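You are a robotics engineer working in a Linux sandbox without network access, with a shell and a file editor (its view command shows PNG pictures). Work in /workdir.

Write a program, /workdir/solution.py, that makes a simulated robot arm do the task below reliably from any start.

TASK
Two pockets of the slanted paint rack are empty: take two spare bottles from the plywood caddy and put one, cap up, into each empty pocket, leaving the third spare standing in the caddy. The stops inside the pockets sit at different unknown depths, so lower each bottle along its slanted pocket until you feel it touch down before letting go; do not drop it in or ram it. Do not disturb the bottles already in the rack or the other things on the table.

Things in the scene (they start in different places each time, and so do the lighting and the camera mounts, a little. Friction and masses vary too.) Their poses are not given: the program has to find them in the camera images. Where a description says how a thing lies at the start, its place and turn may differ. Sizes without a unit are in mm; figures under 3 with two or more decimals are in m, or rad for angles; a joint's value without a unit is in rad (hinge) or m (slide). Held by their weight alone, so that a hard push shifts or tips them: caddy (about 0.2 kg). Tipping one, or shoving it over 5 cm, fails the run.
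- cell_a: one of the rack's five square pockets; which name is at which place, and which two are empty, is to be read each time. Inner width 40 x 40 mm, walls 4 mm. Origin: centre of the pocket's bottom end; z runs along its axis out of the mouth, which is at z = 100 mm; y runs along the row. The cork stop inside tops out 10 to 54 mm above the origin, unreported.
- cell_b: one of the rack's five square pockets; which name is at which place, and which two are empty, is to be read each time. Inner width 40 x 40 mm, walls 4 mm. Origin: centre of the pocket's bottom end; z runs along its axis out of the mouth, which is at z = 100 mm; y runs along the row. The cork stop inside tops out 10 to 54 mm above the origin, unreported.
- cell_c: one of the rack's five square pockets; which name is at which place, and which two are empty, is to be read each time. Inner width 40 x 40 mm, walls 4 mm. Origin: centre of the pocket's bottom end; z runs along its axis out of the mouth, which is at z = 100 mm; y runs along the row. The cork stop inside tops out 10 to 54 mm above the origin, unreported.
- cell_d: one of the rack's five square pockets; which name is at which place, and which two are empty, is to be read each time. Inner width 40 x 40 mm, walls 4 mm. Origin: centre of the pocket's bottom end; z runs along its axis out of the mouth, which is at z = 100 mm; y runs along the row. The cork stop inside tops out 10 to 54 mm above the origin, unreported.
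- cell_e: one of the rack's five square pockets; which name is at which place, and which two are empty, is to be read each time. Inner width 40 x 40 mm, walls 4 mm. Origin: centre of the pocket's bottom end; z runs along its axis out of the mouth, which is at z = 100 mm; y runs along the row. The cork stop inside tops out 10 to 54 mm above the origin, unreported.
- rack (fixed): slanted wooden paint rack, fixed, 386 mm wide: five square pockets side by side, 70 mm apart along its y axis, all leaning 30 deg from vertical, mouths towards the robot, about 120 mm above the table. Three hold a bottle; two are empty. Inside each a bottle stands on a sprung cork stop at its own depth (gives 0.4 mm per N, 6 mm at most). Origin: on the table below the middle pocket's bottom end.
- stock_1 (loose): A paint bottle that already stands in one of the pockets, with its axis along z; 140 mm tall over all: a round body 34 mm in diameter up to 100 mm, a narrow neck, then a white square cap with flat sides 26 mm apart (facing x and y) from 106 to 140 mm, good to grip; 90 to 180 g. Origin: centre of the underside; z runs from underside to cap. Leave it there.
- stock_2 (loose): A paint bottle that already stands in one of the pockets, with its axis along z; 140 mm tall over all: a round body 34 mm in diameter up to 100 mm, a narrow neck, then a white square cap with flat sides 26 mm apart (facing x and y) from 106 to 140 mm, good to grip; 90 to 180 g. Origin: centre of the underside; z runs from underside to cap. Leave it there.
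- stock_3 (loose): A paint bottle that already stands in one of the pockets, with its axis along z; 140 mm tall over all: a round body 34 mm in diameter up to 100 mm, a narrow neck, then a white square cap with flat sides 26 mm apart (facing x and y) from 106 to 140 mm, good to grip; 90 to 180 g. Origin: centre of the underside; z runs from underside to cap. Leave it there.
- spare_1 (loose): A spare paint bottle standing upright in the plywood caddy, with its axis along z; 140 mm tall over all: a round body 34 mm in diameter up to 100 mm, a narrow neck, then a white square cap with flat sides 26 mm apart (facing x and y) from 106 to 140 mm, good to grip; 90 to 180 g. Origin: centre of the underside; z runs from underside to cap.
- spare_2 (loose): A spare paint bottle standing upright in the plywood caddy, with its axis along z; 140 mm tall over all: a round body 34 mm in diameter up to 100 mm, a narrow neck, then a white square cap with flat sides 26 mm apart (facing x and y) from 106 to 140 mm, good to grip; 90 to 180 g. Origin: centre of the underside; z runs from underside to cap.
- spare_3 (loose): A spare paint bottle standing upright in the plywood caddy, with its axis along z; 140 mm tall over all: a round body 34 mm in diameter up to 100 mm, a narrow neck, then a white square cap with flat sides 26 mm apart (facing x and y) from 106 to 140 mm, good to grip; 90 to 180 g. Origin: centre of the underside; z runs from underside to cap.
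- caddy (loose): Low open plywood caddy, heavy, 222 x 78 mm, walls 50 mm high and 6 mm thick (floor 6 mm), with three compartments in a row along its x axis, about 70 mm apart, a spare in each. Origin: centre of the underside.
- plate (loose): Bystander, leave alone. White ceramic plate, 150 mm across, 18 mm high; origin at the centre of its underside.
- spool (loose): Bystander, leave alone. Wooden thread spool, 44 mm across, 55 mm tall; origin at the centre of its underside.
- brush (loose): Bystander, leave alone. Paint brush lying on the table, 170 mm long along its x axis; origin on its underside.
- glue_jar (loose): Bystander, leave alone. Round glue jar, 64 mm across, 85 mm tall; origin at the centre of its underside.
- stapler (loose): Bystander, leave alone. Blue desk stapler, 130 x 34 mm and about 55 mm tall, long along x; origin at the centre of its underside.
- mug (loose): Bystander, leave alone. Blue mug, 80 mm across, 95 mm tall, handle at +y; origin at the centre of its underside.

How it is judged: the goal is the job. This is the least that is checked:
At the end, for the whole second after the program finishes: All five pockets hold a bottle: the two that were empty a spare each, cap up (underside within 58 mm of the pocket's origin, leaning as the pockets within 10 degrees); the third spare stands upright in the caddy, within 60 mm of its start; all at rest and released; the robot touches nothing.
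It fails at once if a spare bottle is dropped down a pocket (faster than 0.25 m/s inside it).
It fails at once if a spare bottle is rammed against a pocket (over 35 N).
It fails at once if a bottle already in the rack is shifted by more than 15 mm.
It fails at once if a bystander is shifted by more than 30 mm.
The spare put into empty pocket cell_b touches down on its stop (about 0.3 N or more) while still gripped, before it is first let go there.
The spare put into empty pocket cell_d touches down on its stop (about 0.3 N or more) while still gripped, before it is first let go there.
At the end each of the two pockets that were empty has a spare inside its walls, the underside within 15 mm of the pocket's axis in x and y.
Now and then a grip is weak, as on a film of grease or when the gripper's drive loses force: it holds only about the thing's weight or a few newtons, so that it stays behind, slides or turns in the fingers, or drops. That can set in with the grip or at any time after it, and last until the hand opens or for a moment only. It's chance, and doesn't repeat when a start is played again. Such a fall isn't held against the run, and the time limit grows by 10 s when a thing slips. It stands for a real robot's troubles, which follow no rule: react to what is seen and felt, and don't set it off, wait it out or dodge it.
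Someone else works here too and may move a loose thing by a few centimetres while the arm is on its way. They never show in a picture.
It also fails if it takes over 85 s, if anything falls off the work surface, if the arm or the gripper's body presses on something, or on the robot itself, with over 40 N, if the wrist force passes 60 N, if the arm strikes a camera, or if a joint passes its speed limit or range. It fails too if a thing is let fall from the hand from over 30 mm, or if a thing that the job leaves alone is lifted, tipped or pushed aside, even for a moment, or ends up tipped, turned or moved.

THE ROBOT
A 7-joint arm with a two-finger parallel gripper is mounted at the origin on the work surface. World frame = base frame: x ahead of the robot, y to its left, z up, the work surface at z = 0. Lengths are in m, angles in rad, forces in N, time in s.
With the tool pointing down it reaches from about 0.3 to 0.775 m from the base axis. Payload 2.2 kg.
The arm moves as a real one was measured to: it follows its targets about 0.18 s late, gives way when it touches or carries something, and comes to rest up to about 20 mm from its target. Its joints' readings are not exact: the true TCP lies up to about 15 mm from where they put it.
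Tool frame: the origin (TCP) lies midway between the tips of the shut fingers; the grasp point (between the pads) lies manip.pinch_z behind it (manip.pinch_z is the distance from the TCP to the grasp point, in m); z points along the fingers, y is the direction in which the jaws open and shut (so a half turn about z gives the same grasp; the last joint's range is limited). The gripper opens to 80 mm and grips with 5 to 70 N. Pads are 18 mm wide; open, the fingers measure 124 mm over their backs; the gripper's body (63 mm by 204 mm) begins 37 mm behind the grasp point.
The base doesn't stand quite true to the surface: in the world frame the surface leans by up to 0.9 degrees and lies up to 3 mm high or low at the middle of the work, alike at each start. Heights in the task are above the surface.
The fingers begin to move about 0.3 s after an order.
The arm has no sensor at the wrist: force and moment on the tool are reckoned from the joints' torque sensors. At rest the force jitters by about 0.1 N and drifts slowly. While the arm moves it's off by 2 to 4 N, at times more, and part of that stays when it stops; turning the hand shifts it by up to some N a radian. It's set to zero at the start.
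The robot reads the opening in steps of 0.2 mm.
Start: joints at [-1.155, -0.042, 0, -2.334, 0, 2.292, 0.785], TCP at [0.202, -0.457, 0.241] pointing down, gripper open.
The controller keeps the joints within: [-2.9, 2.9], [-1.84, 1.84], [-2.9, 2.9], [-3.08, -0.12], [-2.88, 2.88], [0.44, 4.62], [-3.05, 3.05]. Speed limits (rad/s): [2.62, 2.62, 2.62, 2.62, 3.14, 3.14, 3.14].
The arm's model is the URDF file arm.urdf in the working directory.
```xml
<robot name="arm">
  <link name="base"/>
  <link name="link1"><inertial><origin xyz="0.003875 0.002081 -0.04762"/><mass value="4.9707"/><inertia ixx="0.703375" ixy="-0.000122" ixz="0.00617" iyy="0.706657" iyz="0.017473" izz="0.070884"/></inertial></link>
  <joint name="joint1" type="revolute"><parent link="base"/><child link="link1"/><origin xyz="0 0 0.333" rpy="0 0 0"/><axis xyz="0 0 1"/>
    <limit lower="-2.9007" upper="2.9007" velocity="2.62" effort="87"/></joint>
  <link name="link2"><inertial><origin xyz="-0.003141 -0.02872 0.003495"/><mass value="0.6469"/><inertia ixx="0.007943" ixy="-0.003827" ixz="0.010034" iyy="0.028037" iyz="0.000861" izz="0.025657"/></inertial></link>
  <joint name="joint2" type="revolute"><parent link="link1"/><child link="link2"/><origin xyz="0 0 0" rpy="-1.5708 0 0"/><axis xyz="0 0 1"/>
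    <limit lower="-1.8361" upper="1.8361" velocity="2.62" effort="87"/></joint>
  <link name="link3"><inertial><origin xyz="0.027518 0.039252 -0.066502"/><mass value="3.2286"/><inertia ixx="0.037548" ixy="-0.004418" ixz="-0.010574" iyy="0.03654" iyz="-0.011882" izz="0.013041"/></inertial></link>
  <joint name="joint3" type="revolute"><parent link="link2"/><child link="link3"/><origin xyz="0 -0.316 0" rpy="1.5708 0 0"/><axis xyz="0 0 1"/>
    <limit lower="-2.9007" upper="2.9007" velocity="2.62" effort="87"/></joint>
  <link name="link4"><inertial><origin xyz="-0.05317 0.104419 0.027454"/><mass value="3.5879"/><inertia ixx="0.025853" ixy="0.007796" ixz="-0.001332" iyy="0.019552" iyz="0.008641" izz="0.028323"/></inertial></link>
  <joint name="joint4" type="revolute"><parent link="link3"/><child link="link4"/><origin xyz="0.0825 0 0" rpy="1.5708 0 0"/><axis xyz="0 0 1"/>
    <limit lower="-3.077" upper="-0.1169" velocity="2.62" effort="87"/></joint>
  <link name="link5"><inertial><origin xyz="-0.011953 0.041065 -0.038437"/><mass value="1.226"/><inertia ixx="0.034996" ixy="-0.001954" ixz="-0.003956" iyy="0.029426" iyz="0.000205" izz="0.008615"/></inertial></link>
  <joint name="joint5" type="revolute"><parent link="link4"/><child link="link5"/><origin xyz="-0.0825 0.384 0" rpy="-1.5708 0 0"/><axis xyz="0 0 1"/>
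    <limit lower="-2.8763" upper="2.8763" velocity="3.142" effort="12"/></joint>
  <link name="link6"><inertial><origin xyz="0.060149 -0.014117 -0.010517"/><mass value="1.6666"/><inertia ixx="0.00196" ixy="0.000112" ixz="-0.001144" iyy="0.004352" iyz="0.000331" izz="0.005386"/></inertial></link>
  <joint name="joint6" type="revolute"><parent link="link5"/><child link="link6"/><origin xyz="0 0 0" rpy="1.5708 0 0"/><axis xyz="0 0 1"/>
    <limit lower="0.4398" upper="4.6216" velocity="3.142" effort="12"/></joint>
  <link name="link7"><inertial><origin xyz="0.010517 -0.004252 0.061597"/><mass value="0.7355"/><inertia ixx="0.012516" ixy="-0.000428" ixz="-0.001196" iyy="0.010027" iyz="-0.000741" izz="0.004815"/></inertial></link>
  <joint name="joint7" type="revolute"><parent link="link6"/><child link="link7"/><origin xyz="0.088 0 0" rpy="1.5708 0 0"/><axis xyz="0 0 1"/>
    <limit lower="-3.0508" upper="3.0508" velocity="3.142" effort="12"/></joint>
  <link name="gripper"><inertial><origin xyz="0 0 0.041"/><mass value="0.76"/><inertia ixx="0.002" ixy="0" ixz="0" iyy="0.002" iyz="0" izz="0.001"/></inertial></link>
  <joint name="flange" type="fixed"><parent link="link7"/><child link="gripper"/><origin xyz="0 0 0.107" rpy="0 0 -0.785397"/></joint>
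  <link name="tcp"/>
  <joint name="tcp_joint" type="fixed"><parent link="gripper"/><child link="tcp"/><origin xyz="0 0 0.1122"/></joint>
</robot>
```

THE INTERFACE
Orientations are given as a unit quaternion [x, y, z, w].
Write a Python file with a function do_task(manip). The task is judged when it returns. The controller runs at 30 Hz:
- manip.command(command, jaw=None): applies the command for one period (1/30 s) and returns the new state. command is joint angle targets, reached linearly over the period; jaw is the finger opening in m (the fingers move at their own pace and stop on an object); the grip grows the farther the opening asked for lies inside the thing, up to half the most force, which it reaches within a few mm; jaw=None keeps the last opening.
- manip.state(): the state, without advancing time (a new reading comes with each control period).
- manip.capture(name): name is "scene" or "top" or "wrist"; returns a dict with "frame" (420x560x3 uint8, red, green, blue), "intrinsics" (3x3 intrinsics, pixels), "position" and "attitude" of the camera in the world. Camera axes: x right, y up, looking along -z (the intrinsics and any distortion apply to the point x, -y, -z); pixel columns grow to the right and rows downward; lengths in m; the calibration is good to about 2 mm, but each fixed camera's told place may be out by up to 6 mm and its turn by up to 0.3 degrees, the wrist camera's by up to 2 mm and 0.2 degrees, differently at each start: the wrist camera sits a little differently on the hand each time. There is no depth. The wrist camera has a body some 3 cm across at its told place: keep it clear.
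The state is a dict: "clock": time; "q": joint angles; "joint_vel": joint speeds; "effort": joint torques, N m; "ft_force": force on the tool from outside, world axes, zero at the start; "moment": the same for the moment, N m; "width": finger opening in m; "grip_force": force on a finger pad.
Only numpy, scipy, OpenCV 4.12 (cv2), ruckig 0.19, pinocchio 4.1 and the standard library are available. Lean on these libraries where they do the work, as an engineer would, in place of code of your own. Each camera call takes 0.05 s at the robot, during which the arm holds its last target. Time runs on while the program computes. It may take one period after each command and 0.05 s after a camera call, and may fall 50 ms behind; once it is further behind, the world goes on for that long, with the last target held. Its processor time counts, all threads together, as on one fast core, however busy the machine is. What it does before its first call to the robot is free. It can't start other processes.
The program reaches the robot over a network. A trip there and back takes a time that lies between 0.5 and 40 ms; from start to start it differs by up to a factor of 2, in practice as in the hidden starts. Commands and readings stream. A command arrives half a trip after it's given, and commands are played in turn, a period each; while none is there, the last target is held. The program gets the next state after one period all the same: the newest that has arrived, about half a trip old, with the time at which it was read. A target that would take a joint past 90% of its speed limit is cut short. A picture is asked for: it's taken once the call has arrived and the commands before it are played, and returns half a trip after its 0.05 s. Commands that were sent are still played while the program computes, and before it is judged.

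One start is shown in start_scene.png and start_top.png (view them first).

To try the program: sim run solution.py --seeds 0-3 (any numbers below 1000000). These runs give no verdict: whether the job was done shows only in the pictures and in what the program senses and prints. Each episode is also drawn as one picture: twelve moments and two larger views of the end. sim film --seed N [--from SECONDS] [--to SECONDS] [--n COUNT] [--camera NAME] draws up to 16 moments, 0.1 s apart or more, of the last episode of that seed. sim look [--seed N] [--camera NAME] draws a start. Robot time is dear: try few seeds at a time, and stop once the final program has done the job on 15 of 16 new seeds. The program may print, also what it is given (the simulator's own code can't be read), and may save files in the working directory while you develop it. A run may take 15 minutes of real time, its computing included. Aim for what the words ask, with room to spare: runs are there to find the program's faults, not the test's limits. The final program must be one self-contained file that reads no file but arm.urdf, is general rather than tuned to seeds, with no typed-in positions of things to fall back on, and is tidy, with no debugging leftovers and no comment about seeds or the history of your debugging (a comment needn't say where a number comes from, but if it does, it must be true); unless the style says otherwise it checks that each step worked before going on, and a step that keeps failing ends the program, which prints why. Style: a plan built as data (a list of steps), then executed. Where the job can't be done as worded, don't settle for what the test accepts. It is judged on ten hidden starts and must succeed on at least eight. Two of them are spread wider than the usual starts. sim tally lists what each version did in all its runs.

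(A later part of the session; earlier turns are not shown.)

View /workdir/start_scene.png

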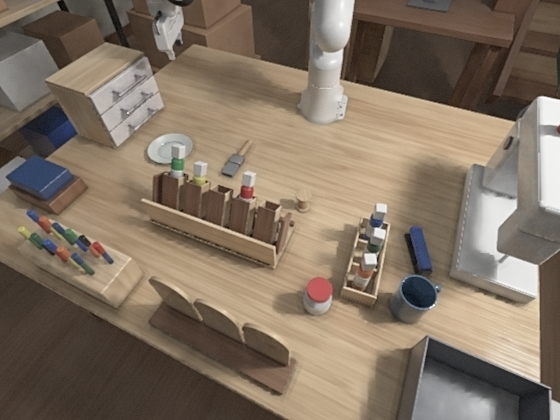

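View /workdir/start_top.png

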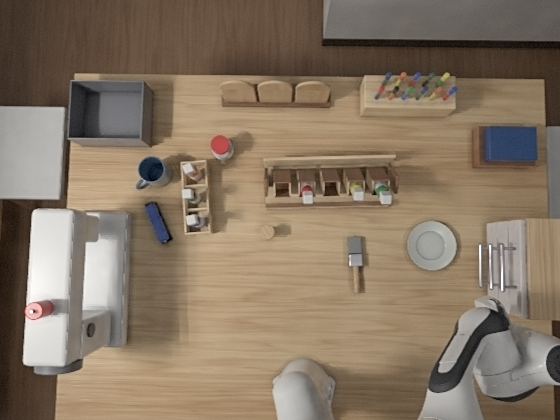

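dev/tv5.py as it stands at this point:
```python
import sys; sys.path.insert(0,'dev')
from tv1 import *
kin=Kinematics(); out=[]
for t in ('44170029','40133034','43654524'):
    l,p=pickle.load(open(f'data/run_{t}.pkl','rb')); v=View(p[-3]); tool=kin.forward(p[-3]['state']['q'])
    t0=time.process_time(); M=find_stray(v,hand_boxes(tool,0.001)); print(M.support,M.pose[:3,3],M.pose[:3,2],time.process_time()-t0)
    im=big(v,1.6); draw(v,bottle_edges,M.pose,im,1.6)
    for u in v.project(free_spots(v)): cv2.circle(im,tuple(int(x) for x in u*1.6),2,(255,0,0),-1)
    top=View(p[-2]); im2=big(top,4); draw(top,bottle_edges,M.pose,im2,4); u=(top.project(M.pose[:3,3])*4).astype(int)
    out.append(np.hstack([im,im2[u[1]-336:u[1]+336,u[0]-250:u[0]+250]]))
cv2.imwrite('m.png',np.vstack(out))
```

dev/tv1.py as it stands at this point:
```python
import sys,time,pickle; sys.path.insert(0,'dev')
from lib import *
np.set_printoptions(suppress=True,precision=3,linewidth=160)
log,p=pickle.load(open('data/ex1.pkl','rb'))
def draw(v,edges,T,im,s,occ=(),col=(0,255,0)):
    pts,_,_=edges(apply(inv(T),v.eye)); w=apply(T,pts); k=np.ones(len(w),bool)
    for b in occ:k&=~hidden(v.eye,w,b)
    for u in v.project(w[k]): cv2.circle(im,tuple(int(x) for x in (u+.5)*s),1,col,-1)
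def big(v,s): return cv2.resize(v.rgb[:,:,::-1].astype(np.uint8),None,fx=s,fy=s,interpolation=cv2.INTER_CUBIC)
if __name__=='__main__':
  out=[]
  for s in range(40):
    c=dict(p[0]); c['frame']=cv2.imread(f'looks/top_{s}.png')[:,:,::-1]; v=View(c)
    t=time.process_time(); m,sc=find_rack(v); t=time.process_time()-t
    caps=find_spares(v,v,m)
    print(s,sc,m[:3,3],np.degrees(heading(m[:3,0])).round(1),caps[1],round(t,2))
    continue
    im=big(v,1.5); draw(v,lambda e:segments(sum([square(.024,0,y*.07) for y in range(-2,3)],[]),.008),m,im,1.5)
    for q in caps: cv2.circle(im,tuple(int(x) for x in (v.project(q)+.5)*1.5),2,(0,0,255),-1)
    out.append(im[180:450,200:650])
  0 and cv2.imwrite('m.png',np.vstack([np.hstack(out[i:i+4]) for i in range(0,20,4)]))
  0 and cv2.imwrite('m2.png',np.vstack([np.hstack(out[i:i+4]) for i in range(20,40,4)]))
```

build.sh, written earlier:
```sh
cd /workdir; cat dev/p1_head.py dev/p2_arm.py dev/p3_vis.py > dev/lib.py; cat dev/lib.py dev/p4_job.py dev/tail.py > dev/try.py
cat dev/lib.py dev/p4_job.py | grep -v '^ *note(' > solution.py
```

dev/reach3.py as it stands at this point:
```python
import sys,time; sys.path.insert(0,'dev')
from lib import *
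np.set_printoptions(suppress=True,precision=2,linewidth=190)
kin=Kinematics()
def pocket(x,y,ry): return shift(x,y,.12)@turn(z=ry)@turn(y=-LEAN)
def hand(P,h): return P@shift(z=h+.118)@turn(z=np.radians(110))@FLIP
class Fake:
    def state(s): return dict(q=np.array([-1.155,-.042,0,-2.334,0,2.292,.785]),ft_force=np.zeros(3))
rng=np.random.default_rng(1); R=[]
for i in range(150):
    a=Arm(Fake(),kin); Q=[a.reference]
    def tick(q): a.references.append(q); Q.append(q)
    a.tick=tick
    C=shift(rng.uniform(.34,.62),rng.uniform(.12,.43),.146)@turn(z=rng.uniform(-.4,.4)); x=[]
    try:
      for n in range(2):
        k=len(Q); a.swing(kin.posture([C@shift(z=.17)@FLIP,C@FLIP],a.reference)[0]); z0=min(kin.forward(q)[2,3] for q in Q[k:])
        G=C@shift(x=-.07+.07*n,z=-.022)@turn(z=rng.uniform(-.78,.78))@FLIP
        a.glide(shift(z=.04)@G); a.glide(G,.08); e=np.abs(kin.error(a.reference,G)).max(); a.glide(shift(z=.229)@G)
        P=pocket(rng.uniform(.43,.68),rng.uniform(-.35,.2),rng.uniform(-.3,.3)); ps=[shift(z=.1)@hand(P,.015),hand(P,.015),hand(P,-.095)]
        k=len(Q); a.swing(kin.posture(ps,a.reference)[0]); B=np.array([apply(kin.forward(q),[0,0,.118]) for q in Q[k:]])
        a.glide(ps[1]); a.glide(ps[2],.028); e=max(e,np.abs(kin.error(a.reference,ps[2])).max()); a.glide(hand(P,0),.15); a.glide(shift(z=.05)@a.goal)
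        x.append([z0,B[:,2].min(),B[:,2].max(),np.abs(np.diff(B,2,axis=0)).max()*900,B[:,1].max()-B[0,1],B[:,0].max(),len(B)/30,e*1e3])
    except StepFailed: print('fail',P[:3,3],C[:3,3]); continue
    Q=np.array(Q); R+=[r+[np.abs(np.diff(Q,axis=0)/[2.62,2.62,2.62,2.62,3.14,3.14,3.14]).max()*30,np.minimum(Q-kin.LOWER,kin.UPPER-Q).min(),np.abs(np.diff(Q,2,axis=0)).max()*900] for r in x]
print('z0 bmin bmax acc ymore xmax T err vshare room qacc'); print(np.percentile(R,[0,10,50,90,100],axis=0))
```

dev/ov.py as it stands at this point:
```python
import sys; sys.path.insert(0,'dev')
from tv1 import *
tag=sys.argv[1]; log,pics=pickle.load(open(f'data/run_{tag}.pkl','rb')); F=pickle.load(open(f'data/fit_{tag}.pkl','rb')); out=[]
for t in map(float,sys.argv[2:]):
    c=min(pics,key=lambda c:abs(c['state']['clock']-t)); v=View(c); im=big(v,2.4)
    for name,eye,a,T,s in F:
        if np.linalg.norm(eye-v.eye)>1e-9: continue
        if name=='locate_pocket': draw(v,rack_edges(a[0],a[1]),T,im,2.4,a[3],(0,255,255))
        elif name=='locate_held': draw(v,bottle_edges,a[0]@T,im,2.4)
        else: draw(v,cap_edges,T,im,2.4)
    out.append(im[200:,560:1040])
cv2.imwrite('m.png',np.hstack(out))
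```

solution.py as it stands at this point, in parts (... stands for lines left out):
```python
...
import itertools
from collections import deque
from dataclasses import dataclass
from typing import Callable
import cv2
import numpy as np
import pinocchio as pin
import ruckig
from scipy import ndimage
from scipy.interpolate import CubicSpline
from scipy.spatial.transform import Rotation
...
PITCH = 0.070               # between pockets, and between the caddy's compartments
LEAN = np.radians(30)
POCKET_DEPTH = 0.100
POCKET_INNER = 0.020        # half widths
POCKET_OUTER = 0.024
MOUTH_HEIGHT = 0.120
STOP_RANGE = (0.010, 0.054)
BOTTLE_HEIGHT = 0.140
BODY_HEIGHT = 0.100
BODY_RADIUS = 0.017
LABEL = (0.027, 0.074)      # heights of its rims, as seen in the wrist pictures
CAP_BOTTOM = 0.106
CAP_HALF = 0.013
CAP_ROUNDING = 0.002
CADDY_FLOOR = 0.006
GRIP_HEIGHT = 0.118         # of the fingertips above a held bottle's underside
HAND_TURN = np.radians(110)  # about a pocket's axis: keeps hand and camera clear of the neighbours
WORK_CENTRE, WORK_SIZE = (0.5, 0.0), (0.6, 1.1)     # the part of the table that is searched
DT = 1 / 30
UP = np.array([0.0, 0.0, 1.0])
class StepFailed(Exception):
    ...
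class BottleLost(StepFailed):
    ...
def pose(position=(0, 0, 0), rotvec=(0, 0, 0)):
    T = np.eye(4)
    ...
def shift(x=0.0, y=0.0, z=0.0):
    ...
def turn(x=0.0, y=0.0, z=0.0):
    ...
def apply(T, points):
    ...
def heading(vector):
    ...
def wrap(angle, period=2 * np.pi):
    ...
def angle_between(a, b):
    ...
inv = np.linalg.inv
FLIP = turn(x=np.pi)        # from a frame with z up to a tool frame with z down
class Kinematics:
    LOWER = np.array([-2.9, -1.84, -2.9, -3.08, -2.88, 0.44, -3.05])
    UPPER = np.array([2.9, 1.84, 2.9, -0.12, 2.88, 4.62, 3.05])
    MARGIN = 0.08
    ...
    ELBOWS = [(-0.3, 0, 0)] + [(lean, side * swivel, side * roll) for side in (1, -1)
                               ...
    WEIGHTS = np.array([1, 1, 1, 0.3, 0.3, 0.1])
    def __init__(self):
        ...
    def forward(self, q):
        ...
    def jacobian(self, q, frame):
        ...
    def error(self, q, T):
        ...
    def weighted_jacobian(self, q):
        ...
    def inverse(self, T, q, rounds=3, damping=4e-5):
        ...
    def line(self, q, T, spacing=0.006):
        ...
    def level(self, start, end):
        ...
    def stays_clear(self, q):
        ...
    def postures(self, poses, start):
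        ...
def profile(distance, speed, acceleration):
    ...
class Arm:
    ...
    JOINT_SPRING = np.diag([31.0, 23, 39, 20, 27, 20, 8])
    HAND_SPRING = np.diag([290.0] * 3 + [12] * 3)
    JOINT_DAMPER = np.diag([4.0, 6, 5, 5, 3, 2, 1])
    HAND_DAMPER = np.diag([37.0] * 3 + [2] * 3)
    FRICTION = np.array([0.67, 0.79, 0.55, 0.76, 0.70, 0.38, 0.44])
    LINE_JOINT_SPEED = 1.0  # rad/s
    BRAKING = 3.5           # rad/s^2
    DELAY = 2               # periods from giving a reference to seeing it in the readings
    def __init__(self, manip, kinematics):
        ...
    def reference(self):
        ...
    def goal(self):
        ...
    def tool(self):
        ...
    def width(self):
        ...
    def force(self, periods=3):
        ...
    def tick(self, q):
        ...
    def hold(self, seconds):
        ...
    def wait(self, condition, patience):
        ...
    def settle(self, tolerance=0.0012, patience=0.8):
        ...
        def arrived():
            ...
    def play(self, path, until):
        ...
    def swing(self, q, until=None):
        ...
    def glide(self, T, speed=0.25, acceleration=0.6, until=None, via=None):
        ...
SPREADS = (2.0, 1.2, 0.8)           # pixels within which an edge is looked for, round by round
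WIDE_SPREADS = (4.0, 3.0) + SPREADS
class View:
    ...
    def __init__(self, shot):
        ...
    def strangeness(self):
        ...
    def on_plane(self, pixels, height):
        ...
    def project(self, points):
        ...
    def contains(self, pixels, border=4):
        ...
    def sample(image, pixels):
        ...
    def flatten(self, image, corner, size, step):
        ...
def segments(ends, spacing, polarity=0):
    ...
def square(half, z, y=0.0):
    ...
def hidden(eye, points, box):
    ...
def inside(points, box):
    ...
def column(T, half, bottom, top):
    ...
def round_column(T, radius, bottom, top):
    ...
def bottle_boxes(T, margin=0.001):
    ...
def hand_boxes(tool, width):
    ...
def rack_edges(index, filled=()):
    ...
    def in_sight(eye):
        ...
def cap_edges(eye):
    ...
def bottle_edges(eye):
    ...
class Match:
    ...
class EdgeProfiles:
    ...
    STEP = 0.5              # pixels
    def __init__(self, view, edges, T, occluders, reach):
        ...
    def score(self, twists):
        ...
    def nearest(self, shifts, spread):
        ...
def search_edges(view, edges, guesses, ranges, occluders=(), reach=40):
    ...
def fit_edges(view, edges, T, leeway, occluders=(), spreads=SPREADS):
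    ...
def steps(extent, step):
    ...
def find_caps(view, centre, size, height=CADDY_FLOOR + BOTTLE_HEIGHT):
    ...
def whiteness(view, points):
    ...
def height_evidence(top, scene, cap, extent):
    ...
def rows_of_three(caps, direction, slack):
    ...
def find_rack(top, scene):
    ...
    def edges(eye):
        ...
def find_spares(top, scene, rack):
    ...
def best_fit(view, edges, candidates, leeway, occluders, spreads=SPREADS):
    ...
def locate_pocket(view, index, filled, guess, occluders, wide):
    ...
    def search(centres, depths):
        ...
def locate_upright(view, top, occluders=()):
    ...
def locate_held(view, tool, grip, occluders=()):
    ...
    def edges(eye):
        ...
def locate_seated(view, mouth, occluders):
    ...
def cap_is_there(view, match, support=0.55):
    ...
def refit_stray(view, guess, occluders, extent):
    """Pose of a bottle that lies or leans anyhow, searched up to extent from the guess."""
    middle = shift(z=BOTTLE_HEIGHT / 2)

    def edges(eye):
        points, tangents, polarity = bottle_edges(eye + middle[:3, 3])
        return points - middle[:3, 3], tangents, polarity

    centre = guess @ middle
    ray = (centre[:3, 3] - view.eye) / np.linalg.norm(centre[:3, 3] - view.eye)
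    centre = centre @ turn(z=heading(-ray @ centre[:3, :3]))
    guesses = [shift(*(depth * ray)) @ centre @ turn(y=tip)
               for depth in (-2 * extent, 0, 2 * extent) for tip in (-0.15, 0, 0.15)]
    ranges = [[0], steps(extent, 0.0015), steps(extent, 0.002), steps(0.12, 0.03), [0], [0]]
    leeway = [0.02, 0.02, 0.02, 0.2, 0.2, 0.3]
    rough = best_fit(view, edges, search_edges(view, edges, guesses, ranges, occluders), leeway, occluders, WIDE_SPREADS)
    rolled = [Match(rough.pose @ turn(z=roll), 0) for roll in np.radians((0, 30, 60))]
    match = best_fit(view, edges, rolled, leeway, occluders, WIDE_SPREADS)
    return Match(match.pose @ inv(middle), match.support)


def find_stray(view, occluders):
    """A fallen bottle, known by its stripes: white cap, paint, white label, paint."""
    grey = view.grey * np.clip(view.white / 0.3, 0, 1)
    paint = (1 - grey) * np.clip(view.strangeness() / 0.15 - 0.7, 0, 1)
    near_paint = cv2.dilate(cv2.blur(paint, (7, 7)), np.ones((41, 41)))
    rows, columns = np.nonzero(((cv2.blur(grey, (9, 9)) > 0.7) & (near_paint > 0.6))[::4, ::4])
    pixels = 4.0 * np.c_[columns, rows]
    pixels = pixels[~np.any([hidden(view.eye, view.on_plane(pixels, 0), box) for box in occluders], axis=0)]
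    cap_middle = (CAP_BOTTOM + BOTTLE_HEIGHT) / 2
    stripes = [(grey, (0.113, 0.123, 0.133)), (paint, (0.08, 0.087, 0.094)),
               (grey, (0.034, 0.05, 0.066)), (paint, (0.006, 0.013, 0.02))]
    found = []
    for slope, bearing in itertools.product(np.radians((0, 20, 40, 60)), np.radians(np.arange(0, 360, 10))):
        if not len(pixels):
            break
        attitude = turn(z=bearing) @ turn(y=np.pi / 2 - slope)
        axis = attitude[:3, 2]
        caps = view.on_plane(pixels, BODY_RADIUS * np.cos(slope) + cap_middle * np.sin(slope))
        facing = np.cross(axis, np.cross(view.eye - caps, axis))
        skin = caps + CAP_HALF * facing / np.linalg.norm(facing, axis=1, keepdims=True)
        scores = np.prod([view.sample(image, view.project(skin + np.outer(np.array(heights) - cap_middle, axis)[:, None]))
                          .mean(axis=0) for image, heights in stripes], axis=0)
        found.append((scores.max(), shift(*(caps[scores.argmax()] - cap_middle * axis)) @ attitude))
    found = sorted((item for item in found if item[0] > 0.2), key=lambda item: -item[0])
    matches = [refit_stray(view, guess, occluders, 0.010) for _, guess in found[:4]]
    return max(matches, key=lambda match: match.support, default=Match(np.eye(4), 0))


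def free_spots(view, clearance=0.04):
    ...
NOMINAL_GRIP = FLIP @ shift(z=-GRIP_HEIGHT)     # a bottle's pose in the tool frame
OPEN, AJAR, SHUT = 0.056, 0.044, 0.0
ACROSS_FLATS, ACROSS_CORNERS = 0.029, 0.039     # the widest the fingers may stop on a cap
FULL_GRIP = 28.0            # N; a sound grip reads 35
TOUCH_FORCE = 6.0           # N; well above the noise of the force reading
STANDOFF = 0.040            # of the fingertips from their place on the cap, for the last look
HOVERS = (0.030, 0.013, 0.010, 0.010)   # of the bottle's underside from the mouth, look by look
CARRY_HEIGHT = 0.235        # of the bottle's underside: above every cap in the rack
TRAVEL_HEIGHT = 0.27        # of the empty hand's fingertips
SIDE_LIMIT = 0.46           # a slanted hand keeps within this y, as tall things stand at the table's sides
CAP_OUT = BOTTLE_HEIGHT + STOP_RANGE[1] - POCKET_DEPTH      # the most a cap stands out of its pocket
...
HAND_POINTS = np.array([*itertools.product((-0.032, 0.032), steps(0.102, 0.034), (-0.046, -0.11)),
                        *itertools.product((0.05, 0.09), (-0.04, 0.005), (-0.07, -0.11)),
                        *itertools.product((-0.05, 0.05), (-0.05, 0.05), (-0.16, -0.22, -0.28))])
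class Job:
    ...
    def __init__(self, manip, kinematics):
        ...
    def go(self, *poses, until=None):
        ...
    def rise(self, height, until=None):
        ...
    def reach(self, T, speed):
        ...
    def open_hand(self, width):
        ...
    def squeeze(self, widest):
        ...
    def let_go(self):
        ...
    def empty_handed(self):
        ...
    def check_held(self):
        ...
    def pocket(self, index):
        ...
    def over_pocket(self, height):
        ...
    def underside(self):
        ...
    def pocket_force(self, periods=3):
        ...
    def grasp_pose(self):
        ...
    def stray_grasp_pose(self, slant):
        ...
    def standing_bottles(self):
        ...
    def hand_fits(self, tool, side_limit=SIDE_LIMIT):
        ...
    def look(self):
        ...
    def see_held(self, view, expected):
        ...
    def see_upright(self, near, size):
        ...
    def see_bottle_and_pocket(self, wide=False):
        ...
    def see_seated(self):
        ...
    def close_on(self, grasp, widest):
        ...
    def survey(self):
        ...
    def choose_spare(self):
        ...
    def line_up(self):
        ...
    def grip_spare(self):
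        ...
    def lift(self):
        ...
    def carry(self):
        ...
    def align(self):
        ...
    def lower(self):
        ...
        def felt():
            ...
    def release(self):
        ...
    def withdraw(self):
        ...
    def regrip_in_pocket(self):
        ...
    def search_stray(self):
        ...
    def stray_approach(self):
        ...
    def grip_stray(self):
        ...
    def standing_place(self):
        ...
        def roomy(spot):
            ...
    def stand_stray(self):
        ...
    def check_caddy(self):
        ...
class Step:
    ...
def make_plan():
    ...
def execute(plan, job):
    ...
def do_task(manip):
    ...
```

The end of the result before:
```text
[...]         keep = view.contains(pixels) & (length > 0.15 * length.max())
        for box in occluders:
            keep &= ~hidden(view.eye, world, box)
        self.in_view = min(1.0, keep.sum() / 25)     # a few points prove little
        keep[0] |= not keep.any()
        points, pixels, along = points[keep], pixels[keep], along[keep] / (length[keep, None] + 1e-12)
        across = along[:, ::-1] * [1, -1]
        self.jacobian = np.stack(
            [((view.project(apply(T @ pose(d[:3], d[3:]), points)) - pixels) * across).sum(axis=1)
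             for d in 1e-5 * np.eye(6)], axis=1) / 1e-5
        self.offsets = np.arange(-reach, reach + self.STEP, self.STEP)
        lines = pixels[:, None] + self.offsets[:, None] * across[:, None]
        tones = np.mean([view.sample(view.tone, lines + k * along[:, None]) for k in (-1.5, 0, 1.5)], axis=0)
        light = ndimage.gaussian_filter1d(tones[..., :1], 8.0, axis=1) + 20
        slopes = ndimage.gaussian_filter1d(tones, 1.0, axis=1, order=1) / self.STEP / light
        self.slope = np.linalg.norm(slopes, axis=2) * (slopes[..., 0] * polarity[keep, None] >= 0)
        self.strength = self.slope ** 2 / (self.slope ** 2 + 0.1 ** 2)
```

```bash
cd /workdir; python3 - <<'E'
s=open('dev/p3_vis.py').read()
s=s.replace("""    rough = best_fit(view, edges, search_edges(view, edges, guesses, ranges, occluders), leeway, occluders, WIDE_SPREADS)
""","""    candidates = search_edges(view, edges, guesses, ranges, occluders)
    rough = best_fit(view, edges, candidates, leeway, occluders, WIDE_SPREADS)
""")
s=s.replace("""        scores = np.prod([view.sample(image, view.project(skin + np.outer(np.array(heights) - cap_middle, axis)[:, None]))
                          .mean(axis=0) for image, heights in stripes], axis=0)
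""","""        scores = np.ones(len(caps))
        for image, heights in stripes:
            points = skin + np.outer(np.array(heights) - cap_middle, axis)[:, None]
            scores *= view.sample(image, view.project(points)).mean(axis=0)
""")
open('dev/p3_vis.py','w').write(s)
s=open('dev/reach3.py').read()
s=s.replace("rng=np","def po(p,q):\n    o=kin.postures(p,q)\n    if not o: raise StepFailed()\n    return o[0]\nkin.posture=po\nrng=np").replace("uniform(.34,.62),rng.uniform(.12,.43)","uniform(.32,.64),rng.uniform(.10,.47)").replace("uniform(.43,.68),rng.uniform(-.35,.2)","uniform(.42,.72),rng.uniform(-.38,.26)").replace("range(150)","range(300)")
open('dev/reach3.py','w').write(s)
E
sh dev/build.sh; OMP_NUM_THREADS=1 python3 dev/reach3.py; OMP_NUM_THREADS=1 python3 dev/tv5.py; md5sum solution.py
```

```text
z0 bmin bmax acc ymore xmax T err vshare room qacc
[[ 0.24  0.23  0.23  0.14  0.    0.41  1.3   0.    0.41  0.05  2.14]
 [ 0.24  0.23  0.23  0.41  0.    0.48  2.03  0.    0.46  0.16  2.48]
 [ 0.25  0.23  0.24  0.66  0.    0.59  2.4   0.    0.52  0.41  2.93]
 [ 0.27  0.23  0.25  0.9   0.    0.69  2.97  0.    0.54  0.53  3.9 ]
 [ 0.27  0.23  0.26  1.33  0.14  0.79  3.83  0.99  0.57  0.75 20.87]]
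0.7430254259302641 [ 0.598 -0.303  0.053] [ 0.291  0.867 -0.405] 0.507996311
0.669461015687431 [ 1.181 -0.428  0.023] [-0.614  0.757  0.224] 0.6080212779999998
a42ab44e7798a1deb8815ac95533cd41  solution.py
Traceback (most recent call last):
  File "/workdir/dev/tv5.py", line 10, in <module>
    out.append(np.hstack([im,im2[u[1]-336:u[1]+336,u[0]-250:u[0]+250]]))
               ~~~~~~~~~^^^^^^^^^^^^^^^^^^^^^^^^^^^^^^^^^^^^^^^^^^^^^^^
ValueError: all the input array dimensions except for the concatenation axis must match exactly, but along dimension 0, the array at index 0 has size 672 and the array at index 1 has size 0
```

```bash
cd /workdir; python3 - <<'E'
s=open('dev/p3_vis.py').read()
s=s.replace("""    found = sorted((item for item in found if item[0] > 0.2), key=lambda item: -item[0])
    matches = [refit_stray(view, guess, occluders, 0.010) for _, guess in found[:4]]
    return max(matches, key""","""
    def plausible(T):
        on_table = np.all(np.abs(T[:2, 3] - WORK_CENTRE) < np.array(WORK_SIZE) / 2)
        return on_table and -0.02 < T[2, 3] < 0.09 and T[2, 2] > -0.3

    found = sorted((item for item in found if item[0] > 0.2 and plausible(item[1])), key=lambda item: -item[0])
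    matches = [refit_stray(view, guess, occluders, 0.010) for _, guess in found[:4]]
    matches = [match for match in matches if plausible(match.pose)]
    return max(matches, key""")
open('dev/p3_vis.py','w').write(s)
E
sh dev/build.sh; cat > dev/tv5.py <<'E'
import sys; sys.path.insert(0,'dev')
from tv1 import *
kin=Kinematics()
for tag,ts in (('44170029',(2.8,10.9,58.1,81.3)),('40133034',(3,12.8,83.5)),('43654524',(13,))):
  l,p=pickle.load(open(f'data/run_{tag}.pkl','rb'))
  for t in ts:
    c=min([c for c in p if c['name']=='wrist'],key=lambda c:abs(c['state']['clock']-t)); M=find_stray(View(c),hand_boxes(kin.forward(c['state']['q']),c['state']['width'])); print(tag,t,round(M.support,2),M.pose[:3,3],M.pose[:3,2])
E
OMP_NUM_THREADS=1 python3 dev/tv5.py; md5sum solution.py; sim run solution.py --seeds 100-103
```

```text
44170029 2.8 0 [0. 0. 0.] [0. 0. 1.]
44170029 10.9 0.86 [0.524 0.212 0.016] [0.238 0.672 0.701]
44170029 58.1 0 [0. 0. 0.] [0. 0. 1.]
44170029 81.3 0.72 [ 0.635 -0.276 -0.013] [0.164 0.669 0.725]
40133034 3 0.55 [0.379 0.303 0.031] [0.515 0.131 0.847]
40133034 12.8 0.85 [ 0.387 -0.208  0.004] [-0.815 -0.58   0.004]
40133034 83.5 0.67 [ 0.6   -0.13   0.035] [-0.474  0.451  0.757]
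43654524 13 0.83 [ 0.544 -0.026  0.016] [-0.898 -0.428  0.105]
13884b25e319a652793013844543bd2d  solution.py
seed 100: ran (45.89 s, 2.22 s of it while the program computed)
  peaks (forces smoothed over 0.04 s; joint_speed as a share of its limit): {'wrist_N': 8.05, 'joint_speed': 0.49}
  printed:
    pocket 4: touched down 15 mm above its bottom, with 8.8 N
    pocket 5: touched down 47 mm above its bottom, with 7.4 N
    done: both pockets are filled and the third spare stands in the caddy
seed 101: ran (49.57 s, 2.58 s of it while the program computed)
  peaks (forces smoothed over 0.04 s; joint_speed as a share of its limit): {'wrist_N': 9.57, 'joint_speed': 0.53}
  printed:
    pocket 3: touched down 21 mm above its bottom, with 9.4 N
    pocket 5: touched down 26 mm above its bottom, with 9.4 N
    done: both pockets are filled and the third spare stands in the caddy
seed 102: ran (47.93 s, 2.56 s of it while the program computed)
  peaks (forces smoothed over 0.04 s; joint_speed as a share of its limit): {'wrist_N': 7.52, 'joint_speed': 0.5}
  printed:
    pocket 2: touched down 28 mm above its bottom, with 8.3 N
    pocket 4: touched down 33 mm above its bottom, with 8.4 N
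    done: both pockets are filled and the third spare stands in the caddy
seed 103: ran (48.39 s, 2.33 s of it while the program computed)
  peaks (forces smoothed over 0.04 s; joint_speed as a share of its limit): {'wrist_N': 7.4, 'joint_speed': 0.56}
  printed:
    pocket 1: touched down 43 mm above its bottom, with 8.8 N
    pocket 4: touched down 17 mm above its bottom, with 7.0 N
    done: both pockets are filled and the third spare stands in the caddy
seed 100 drawn, picture: /workdir/pics/film_18_100.png
seed 101 drawn, picture: /workdir/pics/film_18_101.png
seed 102 drawn, picture: /workdir/pics/film_18_102.png
seed 103 drawn, picture: /workdir/pics/film_18_103.png
4 run
```

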